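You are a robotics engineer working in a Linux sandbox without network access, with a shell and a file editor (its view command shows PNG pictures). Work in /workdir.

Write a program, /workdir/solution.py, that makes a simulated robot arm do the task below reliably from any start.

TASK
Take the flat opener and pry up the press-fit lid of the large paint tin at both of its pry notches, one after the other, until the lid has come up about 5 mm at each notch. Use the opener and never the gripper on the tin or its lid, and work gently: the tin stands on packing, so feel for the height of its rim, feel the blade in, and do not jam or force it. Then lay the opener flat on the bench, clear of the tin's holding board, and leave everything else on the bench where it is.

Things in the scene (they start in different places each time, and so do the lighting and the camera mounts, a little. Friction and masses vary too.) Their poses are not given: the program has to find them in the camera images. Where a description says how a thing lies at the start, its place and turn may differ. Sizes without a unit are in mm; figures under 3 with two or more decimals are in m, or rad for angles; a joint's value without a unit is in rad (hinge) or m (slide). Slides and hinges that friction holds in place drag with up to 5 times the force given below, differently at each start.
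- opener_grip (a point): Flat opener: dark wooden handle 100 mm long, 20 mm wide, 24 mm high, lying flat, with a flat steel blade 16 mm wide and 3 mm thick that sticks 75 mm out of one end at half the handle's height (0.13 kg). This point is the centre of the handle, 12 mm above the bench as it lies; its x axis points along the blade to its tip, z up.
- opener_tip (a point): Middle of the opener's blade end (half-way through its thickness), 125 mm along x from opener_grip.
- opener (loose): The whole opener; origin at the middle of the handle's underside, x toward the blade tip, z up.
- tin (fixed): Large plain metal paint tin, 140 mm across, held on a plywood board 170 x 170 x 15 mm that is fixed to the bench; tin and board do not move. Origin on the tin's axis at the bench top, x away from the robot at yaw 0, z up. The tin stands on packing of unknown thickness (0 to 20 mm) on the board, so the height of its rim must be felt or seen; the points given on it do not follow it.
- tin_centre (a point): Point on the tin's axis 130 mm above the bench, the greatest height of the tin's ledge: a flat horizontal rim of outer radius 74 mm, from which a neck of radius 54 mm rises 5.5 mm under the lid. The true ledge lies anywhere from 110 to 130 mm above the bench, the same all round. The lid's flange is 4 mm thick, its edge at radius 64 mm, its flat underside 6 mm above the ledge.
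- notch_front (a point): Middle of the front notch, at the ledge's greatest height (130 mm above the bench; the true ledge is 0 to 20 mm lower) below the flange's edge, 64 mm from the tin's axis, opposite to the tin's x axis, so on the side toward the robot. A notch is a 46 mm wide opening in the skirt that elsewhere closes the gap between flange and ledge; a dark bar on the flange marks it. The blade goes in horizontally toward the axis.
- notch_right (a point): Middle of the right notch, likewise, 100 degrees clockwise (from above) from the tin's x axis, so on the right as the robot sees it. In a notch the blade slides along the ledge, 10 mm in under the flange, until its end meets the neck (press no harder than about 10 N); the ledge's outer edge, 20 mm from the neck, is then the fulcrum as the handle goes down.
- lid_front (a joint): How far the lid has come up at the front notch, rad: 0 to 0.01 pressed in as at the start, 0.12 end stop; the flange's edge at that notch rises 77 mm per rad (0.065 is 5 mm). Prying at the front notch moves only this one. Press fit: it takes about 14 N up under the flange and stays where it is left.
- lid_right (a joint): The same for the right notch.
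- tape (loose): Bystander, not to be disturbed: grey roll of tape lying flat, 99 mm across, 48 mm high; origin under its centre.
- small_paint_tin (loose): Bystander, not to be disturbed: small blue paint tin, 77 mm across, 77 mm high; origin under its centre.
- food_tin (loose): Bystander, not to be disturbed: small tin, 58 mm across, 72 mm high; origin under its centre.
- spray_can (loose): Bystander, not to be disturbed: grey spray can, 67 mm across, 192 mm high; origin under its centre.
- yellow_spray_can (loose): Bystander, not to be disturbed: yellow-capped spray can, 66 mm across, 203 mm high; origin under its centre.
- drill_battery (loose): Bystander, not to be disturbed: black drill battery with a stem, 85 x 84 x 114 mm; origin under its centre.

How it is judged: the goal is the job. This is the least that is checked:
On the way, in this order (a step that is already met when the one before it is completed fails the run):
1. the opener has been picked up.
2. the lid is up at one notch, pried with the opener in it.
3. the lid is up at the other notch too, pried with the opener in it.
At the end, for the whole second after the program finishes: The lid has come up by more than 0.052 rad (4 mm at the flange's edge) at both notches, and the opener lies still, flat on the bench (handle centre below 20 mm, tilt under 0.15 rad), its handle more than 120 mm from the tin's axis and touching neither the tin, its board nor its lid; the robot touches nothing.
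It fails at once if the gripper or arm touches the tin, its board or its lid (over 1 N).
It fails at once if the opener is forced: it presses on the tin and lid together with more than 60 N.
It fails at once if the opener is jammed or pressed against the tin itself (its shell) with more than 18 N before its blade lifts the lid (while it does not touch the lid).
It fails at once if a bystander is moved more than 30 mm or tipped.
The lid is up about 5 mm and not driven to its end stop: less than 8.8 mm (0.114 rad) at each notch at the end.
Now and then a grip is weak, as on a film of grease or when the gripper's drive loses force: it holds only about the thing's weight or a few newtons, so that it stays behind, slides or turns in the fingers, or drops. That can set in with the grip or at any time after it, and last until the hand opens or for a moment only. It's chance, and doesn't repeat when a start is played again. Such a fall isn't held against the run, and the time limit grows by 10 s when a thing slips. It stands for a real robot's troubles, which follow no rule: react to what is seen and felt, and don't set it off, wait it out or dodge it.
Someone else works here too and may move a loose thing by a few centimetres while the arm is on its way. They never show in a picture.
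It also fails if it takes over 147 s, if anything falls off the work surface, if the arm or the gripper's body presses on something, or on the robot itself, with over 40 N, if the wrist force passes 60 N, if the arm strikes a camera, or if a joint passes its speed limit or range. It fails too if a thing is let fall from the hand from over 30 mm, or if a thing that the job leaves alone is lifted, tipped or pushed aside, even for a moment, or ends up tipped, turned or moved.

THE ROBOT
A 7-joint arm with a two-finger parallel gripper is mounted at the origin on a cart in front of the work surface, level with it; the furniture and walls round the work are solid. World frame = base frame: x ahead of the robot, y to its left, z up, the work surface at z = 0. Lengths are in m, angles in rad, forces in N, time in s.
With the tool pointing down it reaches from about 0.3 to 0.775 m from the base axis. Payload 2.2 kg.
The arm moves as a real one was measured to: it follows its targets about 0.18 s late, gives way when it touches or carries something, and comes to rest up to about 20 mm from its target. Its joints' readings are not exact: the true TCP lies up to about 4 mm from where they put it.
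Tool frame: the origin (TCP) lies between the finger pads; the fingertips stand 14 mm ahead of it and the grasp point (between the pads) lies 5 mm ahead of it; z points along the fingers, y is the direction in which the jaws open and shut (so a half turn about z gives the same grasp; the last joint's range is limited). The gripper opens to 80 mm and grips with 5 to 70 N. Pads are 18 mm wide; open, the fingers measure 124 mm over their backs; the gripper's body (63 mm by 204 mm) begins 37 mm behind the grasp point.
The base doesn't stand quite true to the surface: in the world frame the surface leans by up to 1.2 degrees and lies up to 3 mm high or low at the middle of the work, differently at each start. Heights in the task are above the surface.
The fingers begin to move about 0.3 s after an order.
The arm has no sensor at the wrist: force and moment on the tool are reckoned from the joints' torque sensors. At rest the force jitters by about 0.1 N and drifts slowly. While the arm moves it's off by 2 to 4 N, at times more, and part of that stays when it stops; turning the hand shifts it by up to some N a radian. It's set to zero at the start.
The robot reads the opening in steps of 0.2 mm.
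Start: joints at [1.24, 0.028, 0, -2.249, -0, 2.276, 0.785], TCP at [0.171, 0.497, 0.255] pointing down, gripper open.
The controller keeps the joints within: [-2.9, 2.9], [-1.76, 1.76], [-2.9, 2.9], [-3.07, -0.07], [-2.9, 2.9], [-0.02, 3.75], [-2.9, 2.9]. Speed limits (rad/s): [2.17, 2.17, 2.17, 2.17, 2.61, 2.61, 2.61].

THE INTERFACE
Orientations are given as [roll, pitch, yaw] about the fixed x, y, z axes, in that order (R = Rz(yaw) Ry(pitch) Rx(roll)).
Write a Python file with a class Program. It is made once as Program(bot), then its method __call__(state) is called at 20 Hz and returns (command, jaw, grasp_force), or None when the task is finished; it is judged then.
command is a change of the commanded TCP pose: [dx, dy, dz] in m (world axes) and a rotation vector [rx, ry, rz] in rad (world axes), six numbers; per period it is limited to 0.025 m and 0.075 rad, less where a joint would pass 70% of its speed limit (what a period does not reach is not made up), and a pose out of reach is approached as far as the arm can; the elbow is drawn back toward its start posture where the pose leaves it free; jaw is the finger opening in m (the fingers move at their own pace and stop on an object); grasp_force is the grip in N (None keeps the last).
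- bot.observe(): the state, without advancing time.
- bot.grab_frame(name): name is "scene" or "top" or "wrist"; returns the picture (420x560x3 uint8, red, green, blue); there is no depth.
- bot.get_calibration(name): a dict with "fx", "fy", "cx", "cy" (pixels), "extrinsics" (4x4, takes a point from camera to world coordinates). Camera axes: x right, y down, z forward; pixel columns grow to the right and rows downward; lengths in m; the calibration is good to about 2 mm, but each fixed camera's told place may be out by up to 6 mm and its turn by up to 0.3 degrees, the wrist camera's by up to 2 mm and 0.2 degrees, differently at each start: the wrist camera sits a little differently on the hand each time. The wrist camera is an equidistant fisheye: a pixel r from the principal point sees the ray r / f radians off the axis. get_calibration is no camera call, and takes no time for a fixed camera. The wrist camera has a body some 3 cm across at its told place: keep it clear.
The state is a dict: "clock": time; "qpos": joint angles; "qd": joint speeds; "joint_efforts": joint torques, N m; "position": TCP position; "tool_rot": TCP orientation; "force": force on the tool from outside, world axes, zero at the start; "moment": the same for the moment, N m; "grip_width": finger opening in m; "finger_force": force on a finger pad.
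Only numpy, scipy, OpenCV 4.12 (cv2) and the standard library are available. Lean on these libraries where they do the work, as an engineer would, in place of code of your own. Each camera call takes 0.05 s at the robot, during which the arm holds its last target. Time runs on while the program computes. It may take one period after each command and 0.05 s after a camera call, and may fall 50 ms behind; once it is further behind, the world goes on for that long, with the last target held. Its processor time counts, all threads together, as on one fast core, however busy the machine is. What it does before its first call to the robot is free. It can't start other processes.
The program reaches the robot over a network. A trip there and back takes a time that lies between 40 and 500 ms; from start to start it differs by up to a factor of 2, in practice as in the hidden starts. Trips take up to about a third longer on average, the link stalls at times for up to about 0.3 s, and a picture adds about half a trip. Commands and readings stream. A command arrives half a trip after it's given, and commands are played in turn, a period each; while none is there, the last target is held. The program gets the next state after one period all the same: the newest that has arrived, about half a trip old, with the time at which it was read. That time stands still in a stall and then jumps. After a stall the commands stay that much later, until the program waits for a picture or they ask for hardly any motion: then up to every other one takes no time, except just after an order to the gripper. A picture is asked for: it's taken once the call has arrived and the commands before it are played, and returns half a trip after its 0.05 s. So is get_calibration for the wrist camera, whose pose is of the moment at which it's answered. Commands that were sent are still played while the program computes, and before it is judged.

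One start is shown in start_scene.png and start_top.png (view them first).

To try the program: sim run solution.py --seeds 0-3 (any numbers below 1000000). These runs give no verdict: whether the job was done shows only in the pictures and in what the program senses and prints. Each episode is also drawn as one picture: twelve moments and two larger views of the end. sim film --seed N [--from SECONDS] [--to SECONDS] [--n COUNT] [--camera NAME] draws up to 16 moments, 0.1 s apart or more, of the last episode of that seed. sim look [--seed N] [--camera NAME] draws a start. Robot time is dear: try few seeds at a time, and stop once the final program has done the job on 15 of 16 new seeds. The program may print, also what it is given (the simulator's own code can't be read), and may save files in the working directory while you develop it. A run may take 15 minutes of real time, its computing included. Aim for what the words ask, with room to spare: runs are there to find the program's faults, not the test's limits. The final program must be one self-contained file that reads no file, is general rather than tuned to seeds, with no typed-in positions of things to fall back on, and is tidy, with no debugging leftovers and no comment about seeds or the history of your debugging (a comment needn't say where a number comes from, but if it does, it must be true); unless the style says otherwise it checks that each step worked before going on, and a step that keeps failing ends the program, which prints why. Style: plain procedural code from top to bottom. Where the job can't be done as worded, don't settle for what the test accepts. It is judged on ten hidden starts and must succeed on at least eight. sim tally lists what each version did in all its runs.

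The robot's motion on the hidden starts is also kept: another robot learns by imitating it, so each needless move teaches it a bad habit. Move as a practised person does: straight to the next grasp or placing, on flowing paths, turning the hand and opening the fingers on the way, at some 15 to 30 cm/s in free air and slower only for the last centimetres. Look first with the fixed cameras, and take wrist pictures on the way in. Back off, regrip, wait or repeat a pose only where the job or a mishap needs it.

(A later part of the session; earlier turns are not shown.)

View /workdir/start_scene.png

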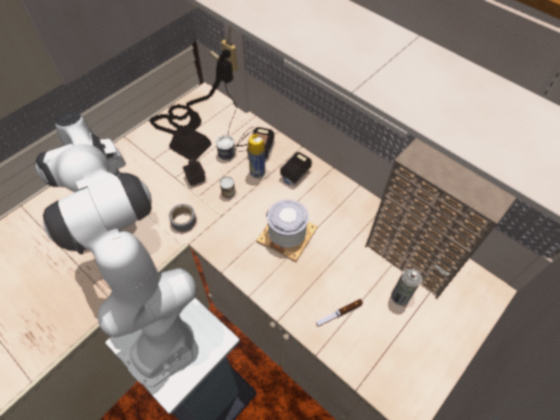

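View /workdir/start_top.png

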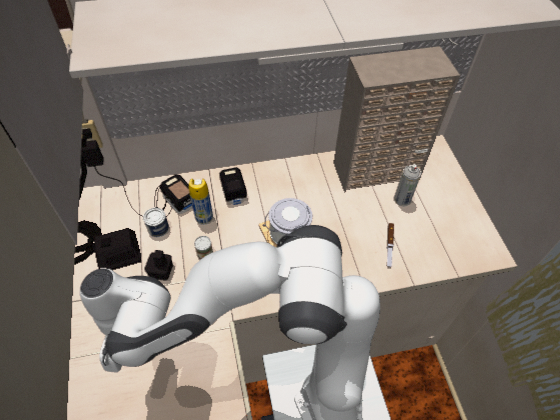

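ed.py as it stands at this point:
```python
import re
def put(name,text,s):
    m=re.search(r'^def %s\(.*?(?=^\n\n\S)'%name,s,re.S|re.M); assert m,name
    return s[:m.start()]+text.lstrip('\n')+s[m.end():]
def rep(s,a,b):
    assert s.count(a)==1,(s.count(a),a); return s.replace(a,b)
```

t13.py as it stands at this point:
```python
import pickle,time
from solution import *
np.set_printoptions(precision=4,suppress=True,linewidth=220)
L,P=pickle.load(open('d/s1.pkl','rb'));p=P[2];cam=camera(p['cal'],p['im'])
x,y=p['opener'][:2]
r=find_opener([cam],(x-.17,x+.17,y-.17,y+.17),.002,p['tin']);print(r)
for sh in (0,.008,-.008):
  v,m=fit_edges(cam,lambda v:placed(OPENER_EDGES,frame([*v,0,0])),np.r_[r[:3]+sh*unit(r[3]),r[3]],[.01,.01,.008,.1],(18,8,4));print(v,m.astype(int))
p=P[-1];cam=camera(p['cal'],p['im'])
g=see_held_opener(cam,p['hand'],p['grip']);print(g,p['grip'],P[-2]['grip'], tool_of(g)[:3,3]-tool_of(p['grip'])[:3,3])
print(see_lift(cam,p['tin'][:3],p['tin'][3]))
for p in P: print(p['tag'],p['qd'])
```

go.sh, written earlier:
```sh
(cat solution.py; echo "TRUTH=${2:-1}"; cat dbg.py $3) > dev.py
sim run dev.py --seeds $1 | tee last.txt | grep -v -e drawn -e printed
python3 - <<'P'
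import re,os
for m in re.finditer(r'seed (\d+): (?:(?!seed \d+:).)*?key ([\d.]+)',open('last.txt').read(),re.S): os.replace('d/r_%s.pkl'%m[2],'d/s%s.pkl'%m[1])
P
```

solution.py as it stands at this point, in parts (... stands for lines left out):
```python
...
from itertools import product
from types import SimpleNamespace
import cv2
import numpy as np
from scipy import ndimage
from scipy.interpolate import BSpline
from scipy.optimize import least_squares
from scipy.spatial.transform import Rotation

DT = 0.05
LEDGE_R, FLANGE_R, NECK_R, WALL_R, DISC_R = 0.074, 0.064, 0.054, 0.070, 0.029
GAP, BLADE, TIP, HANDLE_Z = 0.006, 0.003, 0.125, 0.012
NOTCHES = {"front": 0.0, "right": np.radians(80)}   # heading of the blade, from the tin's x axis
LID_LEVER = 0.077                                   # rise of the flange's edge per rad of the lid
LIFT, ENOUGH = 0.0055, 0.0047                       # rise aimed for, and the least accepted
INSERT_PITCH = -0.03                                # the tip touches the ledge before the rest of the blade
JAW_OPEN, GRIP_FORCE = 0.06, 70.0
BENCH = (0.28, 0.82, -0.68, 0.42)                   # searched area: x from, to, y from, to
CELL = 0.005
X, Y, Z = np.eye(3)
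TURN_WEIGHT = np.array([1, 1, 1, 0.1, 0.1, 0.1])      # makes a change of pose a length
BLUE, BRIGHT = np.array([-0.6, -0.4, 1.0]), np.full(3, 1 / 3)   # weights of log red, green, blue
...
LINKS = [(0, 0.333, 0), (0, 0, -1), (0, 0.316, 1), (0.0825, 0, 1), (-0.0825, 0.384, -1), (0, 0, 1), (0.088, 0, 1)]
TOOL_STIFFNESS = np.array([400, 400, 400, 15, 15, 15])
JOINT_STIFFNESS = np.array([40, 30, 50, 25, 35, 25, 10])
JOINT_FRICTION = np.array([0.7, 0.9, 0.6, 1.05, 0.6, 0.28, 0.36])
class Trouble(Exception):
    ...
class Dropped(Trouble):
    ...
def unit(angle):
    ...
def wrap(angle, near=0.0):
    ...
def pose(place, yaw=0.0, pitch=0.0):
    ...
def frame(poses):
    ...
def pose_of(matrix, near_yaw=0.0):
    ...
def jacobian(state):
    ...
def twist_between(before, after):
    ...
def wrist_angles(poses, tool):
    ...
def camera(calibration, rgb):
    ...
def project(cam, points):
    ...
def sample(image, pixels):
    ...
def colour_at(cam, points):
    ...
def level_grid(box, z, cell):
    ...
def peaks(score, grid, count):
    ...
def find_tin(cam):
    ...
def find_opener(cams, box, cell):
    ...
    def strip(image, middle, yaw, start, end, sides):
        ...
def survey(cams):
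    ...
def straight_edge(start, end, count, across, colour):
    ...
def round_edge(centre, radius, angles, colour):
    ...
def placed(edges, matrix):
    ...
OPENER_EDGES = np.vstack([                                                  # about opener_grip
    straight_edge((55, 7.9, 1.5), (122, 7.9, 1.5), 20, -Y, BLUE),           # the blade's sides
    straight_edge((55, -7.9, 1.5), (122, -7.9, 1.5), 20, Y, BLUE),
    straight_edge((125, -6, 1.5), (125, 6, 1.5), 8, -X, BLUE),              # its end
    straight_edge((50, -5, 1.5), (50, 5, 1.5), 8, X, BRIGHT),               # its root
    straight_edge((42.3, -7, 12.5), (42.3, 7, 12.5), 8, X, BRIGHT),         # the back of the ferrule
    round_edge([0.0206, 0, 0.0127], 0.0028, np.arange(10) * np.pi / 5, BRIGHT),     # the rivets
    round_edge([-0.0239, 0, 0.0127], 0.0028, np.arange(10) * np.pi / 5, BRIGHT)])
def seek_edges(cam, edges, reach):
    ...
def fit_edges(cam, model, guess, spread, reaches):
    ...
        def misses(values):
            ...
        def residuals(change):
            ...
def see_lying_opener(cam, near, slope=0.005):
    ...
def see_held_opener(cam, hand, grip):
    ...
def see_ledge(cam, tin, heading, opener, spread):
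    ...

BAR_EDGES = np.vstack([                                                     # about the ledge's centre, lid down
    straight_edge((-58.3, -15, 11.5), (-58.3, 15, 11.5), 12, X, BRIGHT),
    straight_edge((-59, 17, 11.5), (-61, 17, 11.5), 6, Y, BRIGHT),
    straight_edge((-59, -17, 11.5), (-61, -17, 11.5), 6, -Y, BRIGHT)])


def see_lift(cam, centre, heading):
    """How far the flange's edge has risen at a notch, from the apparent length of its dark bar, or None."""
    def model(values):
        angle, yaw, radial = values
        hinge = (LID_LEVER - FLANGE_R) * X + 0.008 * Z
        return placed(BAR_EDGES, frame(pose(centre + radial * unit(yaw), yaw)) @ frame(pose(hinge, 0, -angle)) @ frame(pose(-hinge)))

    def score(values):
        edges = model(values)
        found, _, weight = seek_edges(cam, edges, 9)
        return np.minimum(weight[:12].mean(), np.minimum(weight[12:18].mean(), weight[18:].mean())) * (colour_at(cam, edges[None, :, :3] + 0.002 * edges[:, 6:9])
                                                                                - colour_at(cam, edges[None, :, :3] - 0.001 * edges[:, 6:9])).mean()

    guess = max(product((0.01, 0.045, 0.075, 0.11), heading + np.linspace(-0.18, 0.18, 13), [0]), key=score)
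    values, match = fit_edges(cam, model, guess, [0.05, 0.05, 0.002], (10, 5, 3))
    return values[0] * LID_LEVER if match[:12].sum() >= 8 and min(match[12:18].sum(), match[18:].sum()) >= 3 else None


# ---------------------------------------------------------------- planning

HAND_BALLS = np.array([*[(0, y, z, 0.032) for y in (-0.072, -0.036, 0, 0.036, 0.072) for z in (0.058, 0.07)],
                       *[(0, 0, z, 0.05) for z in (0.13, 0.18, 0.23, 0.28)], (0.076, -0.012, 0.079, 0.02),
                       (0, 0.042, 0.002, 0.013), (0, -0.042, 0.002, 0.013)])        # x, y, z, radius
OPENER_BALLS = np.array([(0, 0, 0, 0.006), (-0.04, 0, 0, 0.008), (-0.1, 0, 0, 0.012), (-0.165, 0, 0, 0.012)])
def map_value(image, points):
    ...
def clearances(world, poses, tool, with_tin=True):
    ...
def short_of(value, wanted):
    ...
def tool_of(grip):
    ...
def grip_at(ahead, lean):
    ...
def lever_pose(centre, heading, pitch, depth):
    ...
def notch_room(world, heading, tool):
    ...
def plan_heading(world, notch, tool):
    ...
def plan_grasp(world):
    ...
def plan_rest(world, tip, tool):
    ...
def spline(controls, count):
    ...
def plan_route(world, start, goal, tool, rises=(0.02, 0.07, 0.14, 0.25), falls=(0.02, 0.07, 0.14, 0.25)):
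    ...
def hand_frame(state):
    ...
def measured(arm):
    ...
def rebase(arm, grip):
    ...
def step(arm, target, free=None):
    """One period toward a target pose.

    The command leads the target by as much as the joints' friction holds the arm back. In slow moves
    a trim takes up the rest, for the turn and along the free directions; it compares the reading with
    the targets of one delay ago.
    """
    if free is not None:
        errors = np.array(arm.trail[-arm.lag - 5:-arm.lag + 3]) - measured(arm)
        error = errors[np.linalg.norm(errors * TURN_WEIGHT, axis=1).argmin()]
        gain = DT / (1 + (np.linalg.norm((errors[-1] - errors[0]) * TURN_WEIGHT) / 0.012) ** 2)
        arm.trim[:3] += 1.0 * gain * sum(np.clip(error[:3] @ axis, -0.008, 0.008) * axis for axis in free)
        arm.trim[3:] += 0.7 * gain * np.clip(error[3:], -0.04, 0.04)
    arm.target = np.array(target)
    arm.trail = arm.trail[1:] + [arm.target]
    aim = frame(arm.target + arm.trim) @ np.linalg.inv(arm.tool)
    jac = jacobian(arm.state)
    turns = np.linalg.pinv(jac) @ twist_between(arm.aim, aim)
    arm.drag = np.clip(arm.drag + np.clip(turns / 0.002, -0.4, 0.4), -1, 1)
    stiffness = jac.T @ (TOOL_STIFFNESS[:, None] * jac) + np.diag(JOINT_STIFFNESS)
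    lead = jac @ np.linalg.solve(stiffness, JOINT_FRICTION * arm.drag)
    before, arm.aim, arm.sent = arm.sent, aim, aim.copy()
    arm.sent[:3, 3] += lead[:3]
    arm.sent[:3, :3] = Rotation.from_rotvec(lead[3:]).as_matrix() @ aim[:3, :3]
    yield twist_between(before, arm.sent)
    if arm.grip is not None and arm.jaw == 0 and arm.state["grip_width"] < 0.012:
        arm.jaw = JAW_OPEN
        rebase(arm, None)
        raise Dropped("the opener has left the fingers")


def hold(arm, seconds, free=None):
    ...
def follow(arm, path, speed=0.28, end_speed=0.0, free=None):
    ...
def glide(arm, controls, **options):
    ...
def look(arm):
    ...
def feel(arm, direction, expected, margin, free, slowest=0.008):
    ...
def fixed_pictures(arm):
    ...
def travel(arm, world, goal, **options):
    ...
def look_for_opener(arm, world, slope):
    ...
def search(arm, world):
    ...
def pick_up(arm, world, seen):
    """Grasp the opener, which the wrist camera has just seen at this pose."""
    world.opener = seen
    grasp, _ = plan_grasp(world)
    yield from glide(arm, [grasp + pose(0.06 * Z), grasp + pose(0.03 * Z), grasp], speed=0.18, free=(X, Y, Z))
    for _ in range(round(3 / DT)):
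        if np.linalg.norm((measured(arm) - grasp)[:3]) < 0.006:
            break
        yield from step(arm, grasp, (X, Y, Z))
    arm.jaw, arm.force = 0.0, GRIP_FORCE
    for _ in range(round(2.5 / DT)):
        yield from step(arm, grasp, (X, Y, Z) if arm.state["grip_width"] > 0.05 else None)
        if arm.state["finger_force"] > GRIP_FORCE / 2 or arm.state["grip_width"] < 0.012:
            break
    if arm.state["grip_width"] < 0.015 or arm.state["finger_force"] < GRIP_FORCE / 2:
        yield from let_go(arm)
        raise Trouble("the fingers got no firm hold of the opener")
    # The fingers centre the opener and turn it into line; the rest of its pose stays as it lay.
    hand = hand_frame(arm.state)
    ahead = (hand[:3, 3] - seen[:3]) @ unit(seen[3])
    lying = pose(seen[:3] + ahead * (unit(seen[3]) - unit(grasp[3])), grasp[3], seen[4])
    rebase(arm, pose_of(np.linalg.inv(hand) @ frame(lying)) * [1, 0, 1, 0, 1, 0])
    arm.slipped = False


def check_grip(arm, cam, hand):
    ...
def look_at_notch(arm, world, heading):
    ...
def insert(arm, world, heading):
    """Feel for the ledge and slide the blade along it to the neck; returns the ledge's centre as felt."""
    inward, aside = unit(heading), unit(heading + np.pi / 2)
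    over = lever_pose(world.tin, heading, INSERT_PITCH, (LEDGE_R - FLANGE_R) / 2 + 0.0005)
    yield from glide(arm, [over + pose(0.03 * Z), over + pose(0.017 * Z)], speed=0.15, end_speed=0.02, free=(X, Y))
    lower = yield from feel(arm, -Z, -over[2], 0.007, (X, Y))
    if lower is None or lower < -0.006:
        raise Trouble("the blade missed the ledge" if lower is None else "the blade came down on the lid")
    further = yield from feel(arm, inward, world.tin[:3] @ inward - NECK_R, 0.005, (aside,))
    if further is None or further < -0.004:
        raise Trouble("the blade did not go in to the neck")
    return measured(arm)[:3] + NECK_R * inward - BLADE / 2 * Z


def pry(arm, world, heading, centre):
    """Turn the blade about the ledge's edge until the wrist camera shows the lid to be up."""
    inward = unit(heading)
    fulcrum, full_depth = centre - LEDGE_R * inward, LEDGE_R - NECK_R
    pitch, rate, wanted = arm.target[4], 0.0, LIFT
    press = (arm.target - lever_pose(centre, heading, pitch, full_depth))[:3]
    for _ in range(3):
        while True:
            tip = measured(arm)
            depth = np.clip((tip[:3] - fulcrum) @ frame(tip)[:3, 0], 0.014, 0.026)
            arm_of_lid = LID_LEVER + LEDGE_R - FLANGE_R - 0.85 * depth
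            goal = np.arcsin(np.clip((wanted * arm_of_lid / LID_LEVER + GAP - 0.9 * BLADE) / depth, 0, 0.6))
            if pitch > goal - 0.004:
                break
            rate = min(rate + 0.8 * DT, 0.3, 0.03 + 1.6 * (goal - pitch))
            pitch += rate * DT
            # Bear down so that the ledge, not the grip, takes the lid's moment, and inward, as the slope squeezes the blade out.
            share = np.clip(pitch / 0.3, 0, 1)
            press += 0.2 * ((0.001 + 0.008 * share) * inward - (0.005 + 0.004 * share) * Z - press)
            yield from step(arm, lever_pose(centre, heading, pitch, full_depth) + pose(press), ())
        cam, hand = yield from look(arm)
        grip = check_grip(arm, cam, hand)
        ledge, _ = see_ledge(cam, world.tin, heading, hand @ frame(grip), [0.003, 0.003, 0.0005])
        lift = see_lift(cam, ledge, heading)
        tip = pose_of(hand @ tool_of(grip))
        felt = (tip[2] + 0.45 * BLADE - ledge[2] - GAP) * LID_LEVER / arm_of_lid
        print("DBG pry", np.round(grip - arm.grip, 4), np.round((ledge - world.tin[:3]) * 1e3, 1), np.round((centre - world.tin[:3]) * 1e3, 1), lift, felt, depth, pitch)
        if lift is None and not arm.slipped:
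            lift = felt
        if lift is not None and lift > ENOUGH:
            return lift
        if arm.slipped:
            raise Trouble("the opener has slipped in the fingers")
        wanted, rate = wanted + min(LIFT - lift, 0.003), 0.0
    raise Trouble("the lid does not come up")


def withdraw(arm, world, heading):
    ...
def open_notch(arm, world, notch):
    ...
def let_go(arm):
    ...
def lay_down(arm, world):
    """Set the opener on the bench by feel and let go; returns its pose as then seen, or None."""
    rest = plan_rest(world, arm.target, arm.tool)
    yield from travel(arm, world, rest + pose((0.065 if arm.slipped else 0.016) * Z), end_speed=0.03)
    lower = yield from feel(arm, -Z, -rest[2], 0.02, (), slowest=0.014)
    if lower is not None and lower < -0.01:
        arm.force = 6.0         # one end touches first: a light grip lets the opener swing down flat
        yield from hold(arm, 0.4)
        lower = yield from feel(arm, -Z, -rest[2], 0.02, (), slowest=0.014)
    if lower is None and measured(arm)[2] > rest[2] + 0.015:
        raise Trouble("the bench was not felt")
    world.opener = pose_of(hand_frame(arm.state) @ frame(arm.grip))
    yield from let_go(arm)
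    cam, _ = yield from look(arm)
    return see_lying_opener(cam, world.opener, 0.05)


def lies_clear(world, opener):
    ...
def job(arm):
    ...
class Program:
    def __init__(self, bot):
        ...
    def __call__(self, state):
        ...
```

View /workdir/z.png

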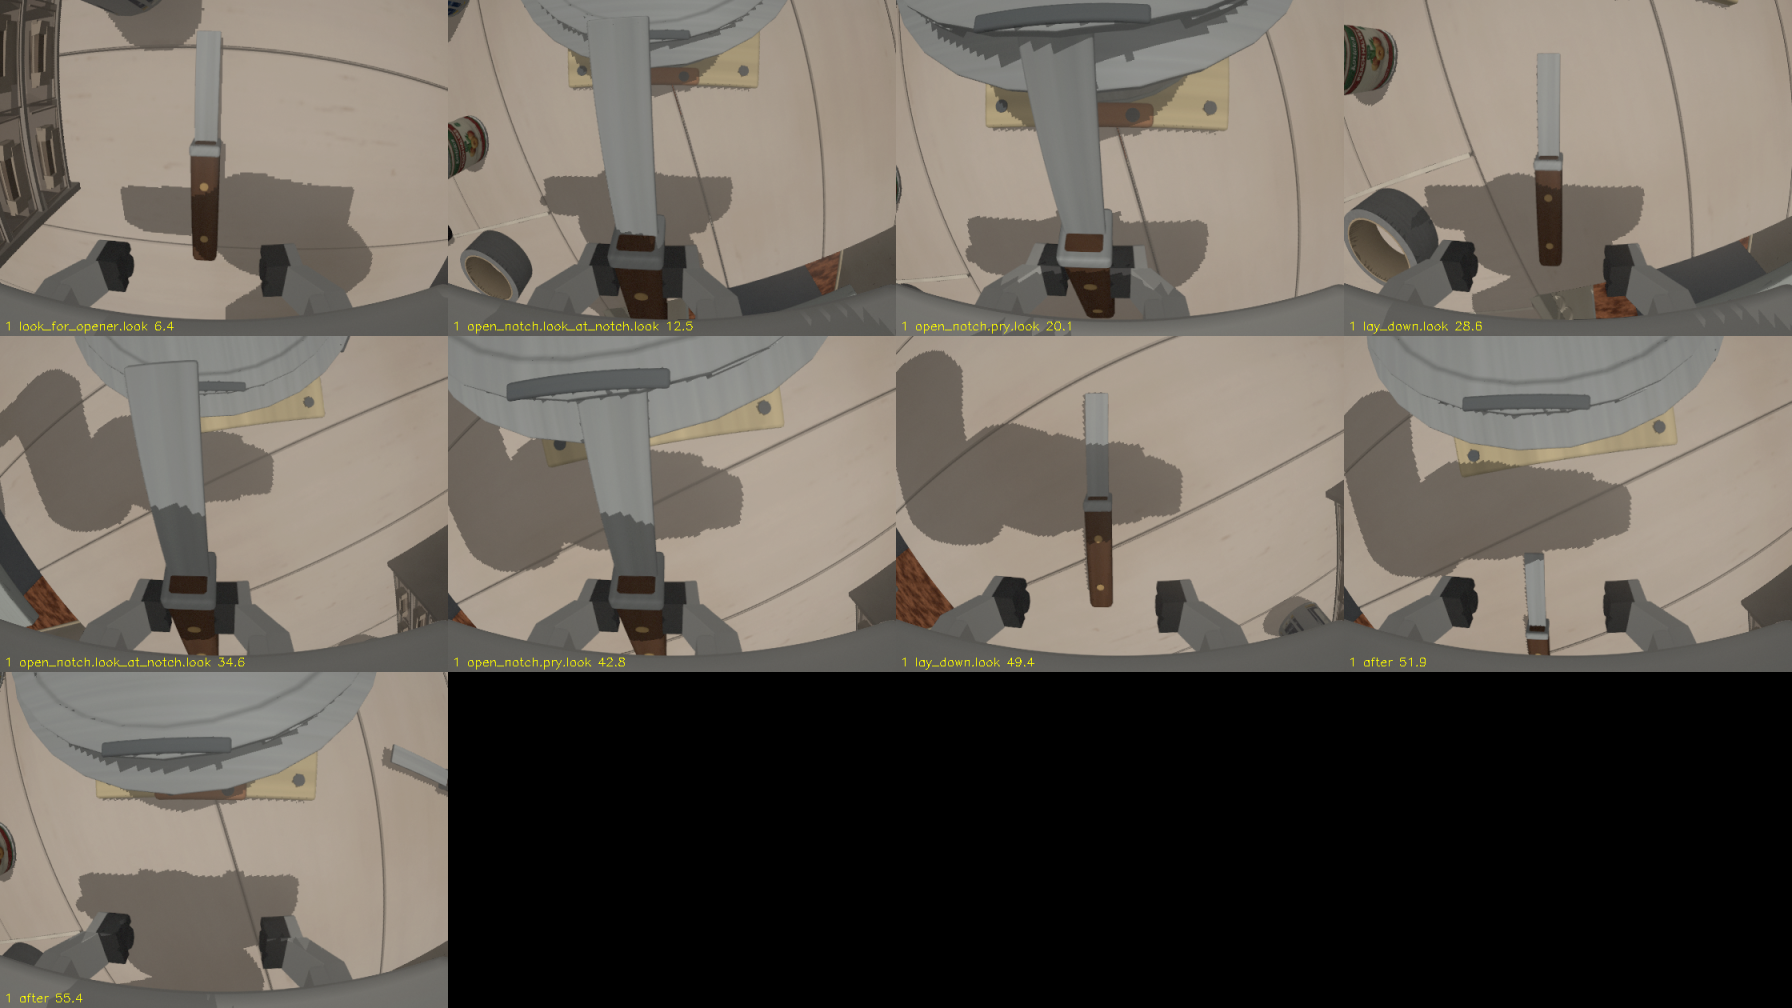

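```bash
cd /workdir; python3 - <<'E'
from ed import *
s=open('solution.py').read()
s=put('see_lift','''
def see_lift(cam, centre, heading):
    """How far the flange's edge has risen at a notch, from the apparent length of its dark bar, or None."""
    hinge = (LID_LEVER - FLANGE_R) * X + 0.008 * Z

    def model(values):
        angle, yaw, shift = values
        lid = frame([pose(centre + shift * unit(yaw), yaw), pose(hinge, 0, -angle), pose(-hinge)])
        return placed(BAR_EDGES, lid[0] @ lid[1] @ lid[2])

    guesses = list(product(np.arange(0, 0.125, 0.02), heading + np.linspace(-0.2, 0.2, 21), (-0.001, 0.001)))
    edges = np.array([model(guess) for guess in guesses])
    outside, inside = (colour_at(cam, edges[..., :3] + d * edges[..., 6:9]).mean(-1) for d in (0.0012, -0.0012))
    scores = np.clip(outside - inside, 0, 0.2).reshape(len(guesses), 4, 6).mean(2).sum(1)
    values, match = fit_edges(cam, model, guesses[scores.argmax()], [0.05, 0.05, 0.002], (10, 5, 3))
    return values[0] * LID_LEVER if match.reshape(4, 6).sum(1).min() >= 3 else None
''',s)
s=rep(s,"        arm.trim[3:] += 0.7 * gain * np.clip(error[3:], -0.04, 0.04)\n","        arm.trim[3:] += 0.7 * gain * np.clip(error[3:], -0.04, 0.04)\n    else:\n        arm.trim *= [0.96, 0.96, 1, 0.96, 0.96, 0.96]       # only the sag holds from place to place\n")
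s=rep(s,"(LEDGE_R - FLANGE_R) / 2 + 0.0005)","(LEDGE_R - FLANGE_R) / 2 - 0.0005)")
s=rep(s,"[over + pose(0.03 * Z), over + pose(0.017 * Z)], speed=0.15, end_speed=0.02, free=(X, Y))","[over + pose(0.03 * Z - 0.008 * inward), over + pose(0.017 * Z)], speed=0.15, end_speed=0.02)")
s=rep(s,'(X, Y, Z) if arm.state["grip_width"] > 0.05 else None','(X, Y, Z) if arm.state["grip_width"] > 0.05 else ()')
s=rep(s,"world.opener, 0.05)","world.opener, 0.015)")
s=rep(s,"pitch, rate, wanted = arm.target[4], 0.0, LIFT","pitch, rate, wanted = arm.target[4], 0.0, LIFT + GIVE")
s=rep(s,"INSERT_PITCH =","GIVE = 0.0012                                       # lift that is lost to give in the grip and the contacts\nINSERT_PITCH =")
open('solution.py','w').write(s)
E
cat > t13.py <<'E'
import pickle,time,sys
from solution import *
np.set_printoptions(precision=4,suppress=True,linewidth=220)
L,P=pickle.load(open('d/s1.pkl','rb'))
for p,n in ((P[2],0),(P[5],1.396),(P[7],1.396),(P[8],0)):
  cam=camera(p['cal'],p['im']);h=p['tin'][3]+n
  op=p['hand']@frame(p['grip'] if p['grip'] is not None else pose([0,1,-.02]))
  for sp in ([.003,.003,.0005],[.01]*3):
    c,ok=see_ledge(cam,p['tin'],h,op,sp);t=time.time();print(p['tag'],n,(c-p['tin'][:3])*1e3,ok,see_lift(cam,c,h),time.time()-t)
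E
python3 t13.py;  sh go.sh 2-5 2
```

```text
open_notch.pry.look 0 [-0.8147  2.5969  0.0732] True 0.0058632553609621755 0.01931309700012207
open_notch.pry.look 0 [-0.8121  2.5934  0.0933] True 0.005841335730291451 0.019394397735595703
open_notch.pry.look 1.396 [-0.6279  2.3279  0.2472] True None 0.018579959869384766
open_notch.pry.look 1.396 [-0.5992  2.3455  0.3674] True 0.004071067443406141 0.020958662033081055
after 1.396 [-0.8568  1.9085  0.0147] True 0.003974207204742496 0.019482135772705078
after 1.396 [-0.8568  1.9096  0.0172] True 0.003971777957793227 0.0194394588470459
after 0 [-3.7262  2.5228  1.7145] True 0.005434914998768961 0.018659591674804688
after 0 [-3.6934  2.4706  1.895 ] True 0.005249373483470964 0.018507719039916992
seed 2: ran (121.79 s, 0.46 s of it while the program computed)
  peaks (forces smoothed over 0.04 s; joint_speed as a share of its limit): {'wrist_N': 8.99, 'joint_speed': 0.58}; upsets: ['opener was moved 19 mm at 5.1 s']
    DBG pry [-0.0011  0.0037  0.0003 -0.121  -0.0026  0.    ] [0.3 2.5 0.7] [2.9 0.4 0.1] 0.0019563407210048387 0.0038792721041019523 0.02148674698931878 0.44289803379889775
    DBG pry [-0.0017  0.0037 -0.0003 -0.1181  0.0023  0.    ] [-0.2  3.9  0.3] [2.9 0.4 0.1] 0.002644895037368304 0.0035165383697248753 0.017026645879307297 0.6404448094577259
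    DBG pry [-0.0017  0.0038 -0.0003 -0.1192  0.0028  0.    ] [-0.3  3.5  0.3] [2.9 0.4 0.1] 0.002418442974181652 0.0032729832884706186 0.016437110874631216 0.6404448094577259
    At 25.4 s: the lid does not come up.
    DBG pry [ 0.0007 -0.0002  0.0006  0.0009  0.0025  0.    ] [0.2 2.1 0.7] [ 1.7 -0.8 -0.5] 0.0020041998447108285 0.004360900280548459 0.02194569532653273 0.4327087590623851
    DBG pry [ 0.0025 -0.0002  0.0021 -0.0007  0.0101  0.    ] [-0.5  1.8  0.6] [ 1.7 -0.8 -0.5] 0.002045639493222313 0.007209083871024278 0.01644547474052423 0.6402721663223061
    DBG pry [ 0.0025 -0.0003  0.002   0.0006  0.0134  0.    ] [-0.5  1.7  0.6] [ 1.7 -0.8 -0.5] 0.0020086730487287497 0.007270264329287782 0.016063323304742694 0.6402721663223061
    At 40.6 s: the lid does not come up.
    DBG pry [ 0.0001 -0.0002  0.0004  0.0021 -0.002   0.    ] [0.2 2.2 0.6] [ 2.3 -1.4 -0.2] 0.002342598140855054 0.004047668499782109 0.02183140515167478 0.4351709609215181
    DBG pry [ 0.0024 -0.0005  0.0024  0.0045  0.0034  0.    ] [-0.3  1.4  0.7] [ 2.3 -1.4 -0.2] 0.002151014880715654 0.0070687331575755834 0.01670655713564587 0.6404441607027782
    DBG pry [ 0.0024 -0.0004  0.0023  0.0024  0.0054  0.    ] [-0.3  1.6  0.6] [ 2.3 -1.4 -0.2] 0.002137487180927101 0.0070571514904134705 0.016096769957616337 0.6404441607027782
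    At 55.5 s: the lid does not come up.
    DBG pry [ 0.     -0.0003  0.0001  0.0037  0.0039  0.    ] [0.2 2.1 0.6] [ 1.7 -0.8 -0.2] 0.0025154717311883794 0.004192115328423158 0.021872230197605334 0.43386516313858425
    DBG pry [ 0.0024 -0.0005  0.0023  0.0044  0.0067  0.    ] [-0.3  1.5  0.7] [ 1.7 -0.8 -0.2] 0.0021956334889809484 0.007222558551189228 0.01686437390437957 0.6408068381543007
    DBG pry [ 0.0024 -0.0004  0.0022  0.0027  0.0074  0.    ] [-0.3  1.6  0.8] [ 1.7 -0.8 -0.2] 0.002132336367845781 0.007095497727207299 0.016193604258042976 0.6408068381543007
    At 70.2 s: the lid does not come up.
    DBG pry [ 0.     -0.0003  0.0001  0.004   0.0033  0.    ] [0.2 2.1 0.6] [ 1.6 -0.8 -0.1] 0.002668436236683099 0.0042173268886205725 0.021849259069261405 0.43376118877390585
    DBG pry [ 0.0025 -0.0005  0.0022  0.0055  0.0077  0.    ] [-0.2  1.5  0.8] [ 1.6 -0.8 -0.1] 0.0020903056995757925 0.0072298051375972545 0.01679409366223553 0.6412160296087412
    DBG pry [ 0.0025 -0.0005  0.0022  0.004   0.0093  0.    ] [-0.4  1.6  0.7] [ 1.6 -0.8 -0.1] 0.0022646732251461023 0.007357030289514403 0.016151468145750556 0.6412160296087412
    At 84.7 s: the lid does not come up.
    DBG pry [-0.     -0.0002  0.0001  0.0039  0.0027  0.    ] [0.2 2.1 0.5] [ 1.5 -0.6  0. ] 0.0025937128922595048 0.004211643018095997 0.021827594977165445 0.43398226952913993
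    DBG pry [ 0.0023 -0.0003  0.0023  0.0026  0.0044  0.    ] [-0.3  1.5  0.8] [ 1.5 -0.6  0. ] 0.0021760643946616308 0.007047879320757403 0.017065279611836248 0.6408725927786996
    DBG pry [ 0.0023 -0.0004  0.0022  0.0039  0.0071  0.    ] [-0.3  1.3  0.8] [ 1.5 -0.6  0. ] 0.002100224557603535 0.0070584286711842985 0.01613713963222047 0.6408725927786996
    At 99.3 s: the lid does not come up.
    DBG pry [ 0.0001 -0.0003  0.0002  0.0039  0.0018  0.    ] [0.2 2.2 0.5] [ 2.1 -1.2 -0.3] 0.0027534734069758517 0.004265060970017156 0.021843063602014847 0.43517774629737804
    DBG pry [ 0.0025 -0.0005  0.0022  0.0032  0.0069  0.    ] [-0.4  1.5  0.7] [ 2.1 -1.2 -0.3] 0.0023231814542257704 0.007308522748109301 0.01696954834025886 0.6399682894166085
    DBG pry [ 0.0024 -0.0004  0.0022  0.0017  0.0074  0.    ] [-0.3  1.7  0.7] [ 2.1 -1.2 -0.3] 0.0022394231265854153 0.0071196084270417495 0.016264663462605296 0.6399682894166085
    At 114.5 s: the lid does not come up.
    Giving up: too many steps have failed.
    done at 114.5 lag 9
    after right [-0.2  1.7 -0.3] 0.003406453571666476
    after front [-5.5  4.4  1.9] None
    key 1.4244
seed 3: ran (136.35 s, 0.46 s of it while the program computed)
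  peaks (forces smoothed over 0.04 s; joint_speed as a share of its limit): {'wrist_N': 7.79, 'joint_speed': 0.48}; upsets: ['opener was moved 25 mm at 5.6 s']
    DBG pry [ 0.0003 -0.0002  0.0013  0.0034 -0.0057  0.    ] [-0.6 -0.3  0. ] [ 3.5  2.2 -0.7] None 0.0034810462993033107 0.014455264062427156 0.6396054860545638
    DBG pry [ 0.0003 -0.0003  0.0015  0.0051 -0.0085  0.    ] [-0.6 -0.1  0. ] [ 3.5  2.2 -0.7] None 0.003392213656810717 0.014115330519039092 0.6396054860545638
    DBG pry [ 0.0003 -0.0004  0.0014  0.0055 -0.0068  0.    ] [-0.5 -0.1  0. ] [ 3.5  2.2 -0.7] None 0.003493772792587973 0.014222530969491843 0.6396054860545638
    At 28.6 s: the lid does not come up.
    DBG pry [ 0.0003 -0.0004  0.0013  0.0044 -0.005   0.    ] [-0.9  0.3  0. ] [2.9 2.  0. ] None 0.004134898171569911 0.0146449142241202 0.6398635917053563
    DBG pry [ 0.0003 -0.0004  0.0013  0.0048 -0.0059  0.    ] [ 3.4 -2.5  0.6] [2.9 2.  0. ] None 0.0034846980498828926 0.014253700493502925 0.6398635917053563
    DBG pry [ 0.0003 -0.0003  0.0013  0.0041 -0.0063  0.    ] [ 3.2 -2.4  0.6] [2.9 2.  0. ] None 0.003485792429631221 0.014326588920226925 0.6398635917053563
    At 45.0 s: the lid does not come up.
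    DBG pry [ 0.0003 -0.0003  0.0011  0.0037 -0.0032  0.    ] [-1.2  0.5  0.1] [3.1 2.1 0.2] None 0.0044109336368390265 0.01464479262046299 0.640832178620248
    DBG pry [ 0.0002 -0.0002  0.0011  0.0034 -0.0039  0.    ] [-1.1  0.5  0.1] [3.1 2.1 0.2] None 0.004369357037462013 0.014302644036489086 0.640832178620248
    DBG pry [ 0.0002 -0.0003  0.0012  0.0041 -0.005   0.    ] [-1.2  0.7  0.1] [3.1 2.1 0.2] None 0.004297612501622482 0.01436154873464136 0.640832178620248
    At 61.4 s: the lid does not come up.
    DBG pry [ 0.0003 -0.0003  0.0012  0.0039 -0.0038  0.    ] [-1.2  0.4  0.1] [ 3.2  2.1 -0.1] None 0.004294772737577147 0.014703871713630981 0.6413128691975453
    DBG pry [ 0.0003 -0.0003  0.0013  0.0048 -0.0052  0.    ] [ 3.2 -2.4  0.5] [ 3.2  2.1 -0.1] None 0.0037553141333869235 0.014347488380827885 0.6413128691975453
    DBG pry [ 0.0003 -0.0004  0.0013  0.0055 -0.0063  0.    ] [-0.4  0.1  0.1] [ 3.2  2.1 -0.1] None 0.004171552036540498 0.014457003482493371 0.6413128691975453
    At 78.2 s: the lid does not come up.
    DBG pry [ 0.0003 -0.0003  0.0012  0.0033 -0.0026  0.    ] [-1.3  0.5  0.1] [ 3.6  2.3 -0.1] None 0.004407340157143741 0.0147281614250523 0.6396991579493964
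    DBG pry [ 0.0003 -0.0003  0.0013  0.0039 -0.0053  0.    ] [-0.8  0.4  0. ] [ 3.6  2.3 -0.1] None 0.004213760914673487 0.014413378450993934 0.6396991579493964
    DBG pry [ 0.0003 -0.0003  0.0012  0.0043 -0.0039  0.    ] [-0.8  0.4  0. ] [ 3.6  2.3 -0.1] None 0.004298092179450262 0.014473347779188876 0.6396991579493964
    At 94.9 s: the lid does not come up.
    DBG pry [ 0.0003 -0.0003  0.0013  0.0048 -0.0061  0.    ] [-0.1 -0.2  0.1] [ 2.9  2.1 -0. ] None 0.0038919541235997936 0.0146208765990764 0.6400163860442591
    DBG pry [ 0.0003 -0.0003  0.0013  0.0047 -0.007   0.    ] [ 3.2 -2.4  0.6] [ 2.9  2.1 -0. ] None 0.0034116056765517316 0.0142694772779521 0.6400163860442591
    DBG pry [ 0.0002 -0.0003  0.0013  0.0051 -0.0069  0.    ] [ 3.2 -2.4  0.6] [ 2.9  2.1 -0. ] None 0.0033293377651721825 0.014340644808815438 0.6400163860442591
    At 111.5 s: the lid does not come up.
    DBG pry [ 0.0003 -0.0003  0.0014  0.0047 -0.0065  0.    ] [-1.   0.4  0. ] [ 3.7  2.3 -0.3] None 0.004058421479648385 0.014714799683067704 0.6397259296423161
    DBG pry [ 0.0003 -0.0003  0.0014  0.005  -0.007   0.    ] [ 3.4 -2.5  0.6] [ 3.7  2.3 -0.3] None 0.0034527544395315493 0.014405070350763459 0.6397259296423161
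    DBG pry [ 0.0003 -0.0004  0.0013  0.0058 -0.0066  0.    ] [ 3.4 -2.4  0.6] [ 3.7  2.3 -0.3] None 0.003585526687826491 0.01450102534683659 0.6397259296423161
    At 128.4 s: the lid does not come up.
    Giving up: too many steps have failed.
    done at 128.4 lag 14
    after right [-0.7  0.7 -0.2] None
    after front [-2.4 -1.5  1.2] None
    key 1.4203
seed 4: ran (53.11 s, 0.41 s of it while the program computed)
  peaks (forces smoothed over 0.04 s; joint_speed as a share of its limit): {'wrist_N': 9.76, 'joint_speed': 0.53}
    DBG pry [-0.0002  0.0001 -0.0007  0.0004  0.0114  0.    ] [-0.7  1.6 -0.8] [ 1.4  1.3 -2. ] 0.00442746156308202 0.006981713329914777 0.020484001883316415 0.4717488683198255
    DBG pry [-0.0014  0.0007 -0.0039 -0.0063  0.0403  0.    ] [-0.9  2.4 -0.9] [ 1.4  1.3 -2. ] 0.005499693317560906 0.007155556099744601 0.020059488021164622 0.5398565135456381
    DBG pry [ 0.0003  0.      0.0004 -0.0014 -0.0005  0.    ] [-0.3  2.6  0.5] [ 3.6 -2.8 -0.1] None 0.005468114643898362 0.02203120961664586 0.43024643232417653
    Done. The lid is up by 5.5 mm (front), 5.5 mm (right)
    done at 45.0 lag 14
    after right [-0.7  2.2  0.3] 0.004549860793047181
    after front [-4.8  1.2  2.3] 0.005164221323031414
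    key 1.4641
seed 5: ran (88.34 s, 0.84 s of it while the program computed)
  peaks (forces smoothed over 0.04 s; joint_speed as a share of its limit): {'wrist_N': 19.77, 'joint_speed': 0.53}
    DBG pry [ 0.0023 -0.      0.0017 -0.0022  0.0183  0.    ] [0.1 0.3 0.4] [ 3.5  0.4 -1.5] None 0.007533166872744765 0.016171374603968055 0.6377198723676345
    DBG pry [-0.0017  0.0008 -0.0024 -0.0069  0.0129  0.    ] [-1.5  4.9  0.6] [-0.3 -0.1 -2.5] 0.004126069677104429 0.0018044339145786487 0.02029821744638887 0.4758400126571209
    DBG pry [ 0.0003 -0.     -0.0003 -0.0002  0.0193  0.    ] [-1.2  5.7  0.8] [-0.3 -0.1 -2.5] 0.004914741017778982 0.006241649493357446 0.0197890544828235 0.5652421700675019
    At 52.3 s: the opener is not lying where it was expected.
    At 57.0 s: the opener is not lying where it was expected.
    At 61.5 s: the opener is not lying where it was expected.
    At 66.1 s: the opener is not lying where it was expected.
    At 70.5 s: the opener is not lying where it was expected.
    At 75.0 s: the opener is not lying where it was expected.
    At 79.5 s: the opener is not lying where it was expected.
    Giving up: too many steps have failed.
    done at 79.5 lag 12
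    after right [ 3.5  5.6 -2.7] 0.002548510357592371
    after front [-0.2  2.5  0.3] 0.005404045445252167
    key 1.4180
4 run
```

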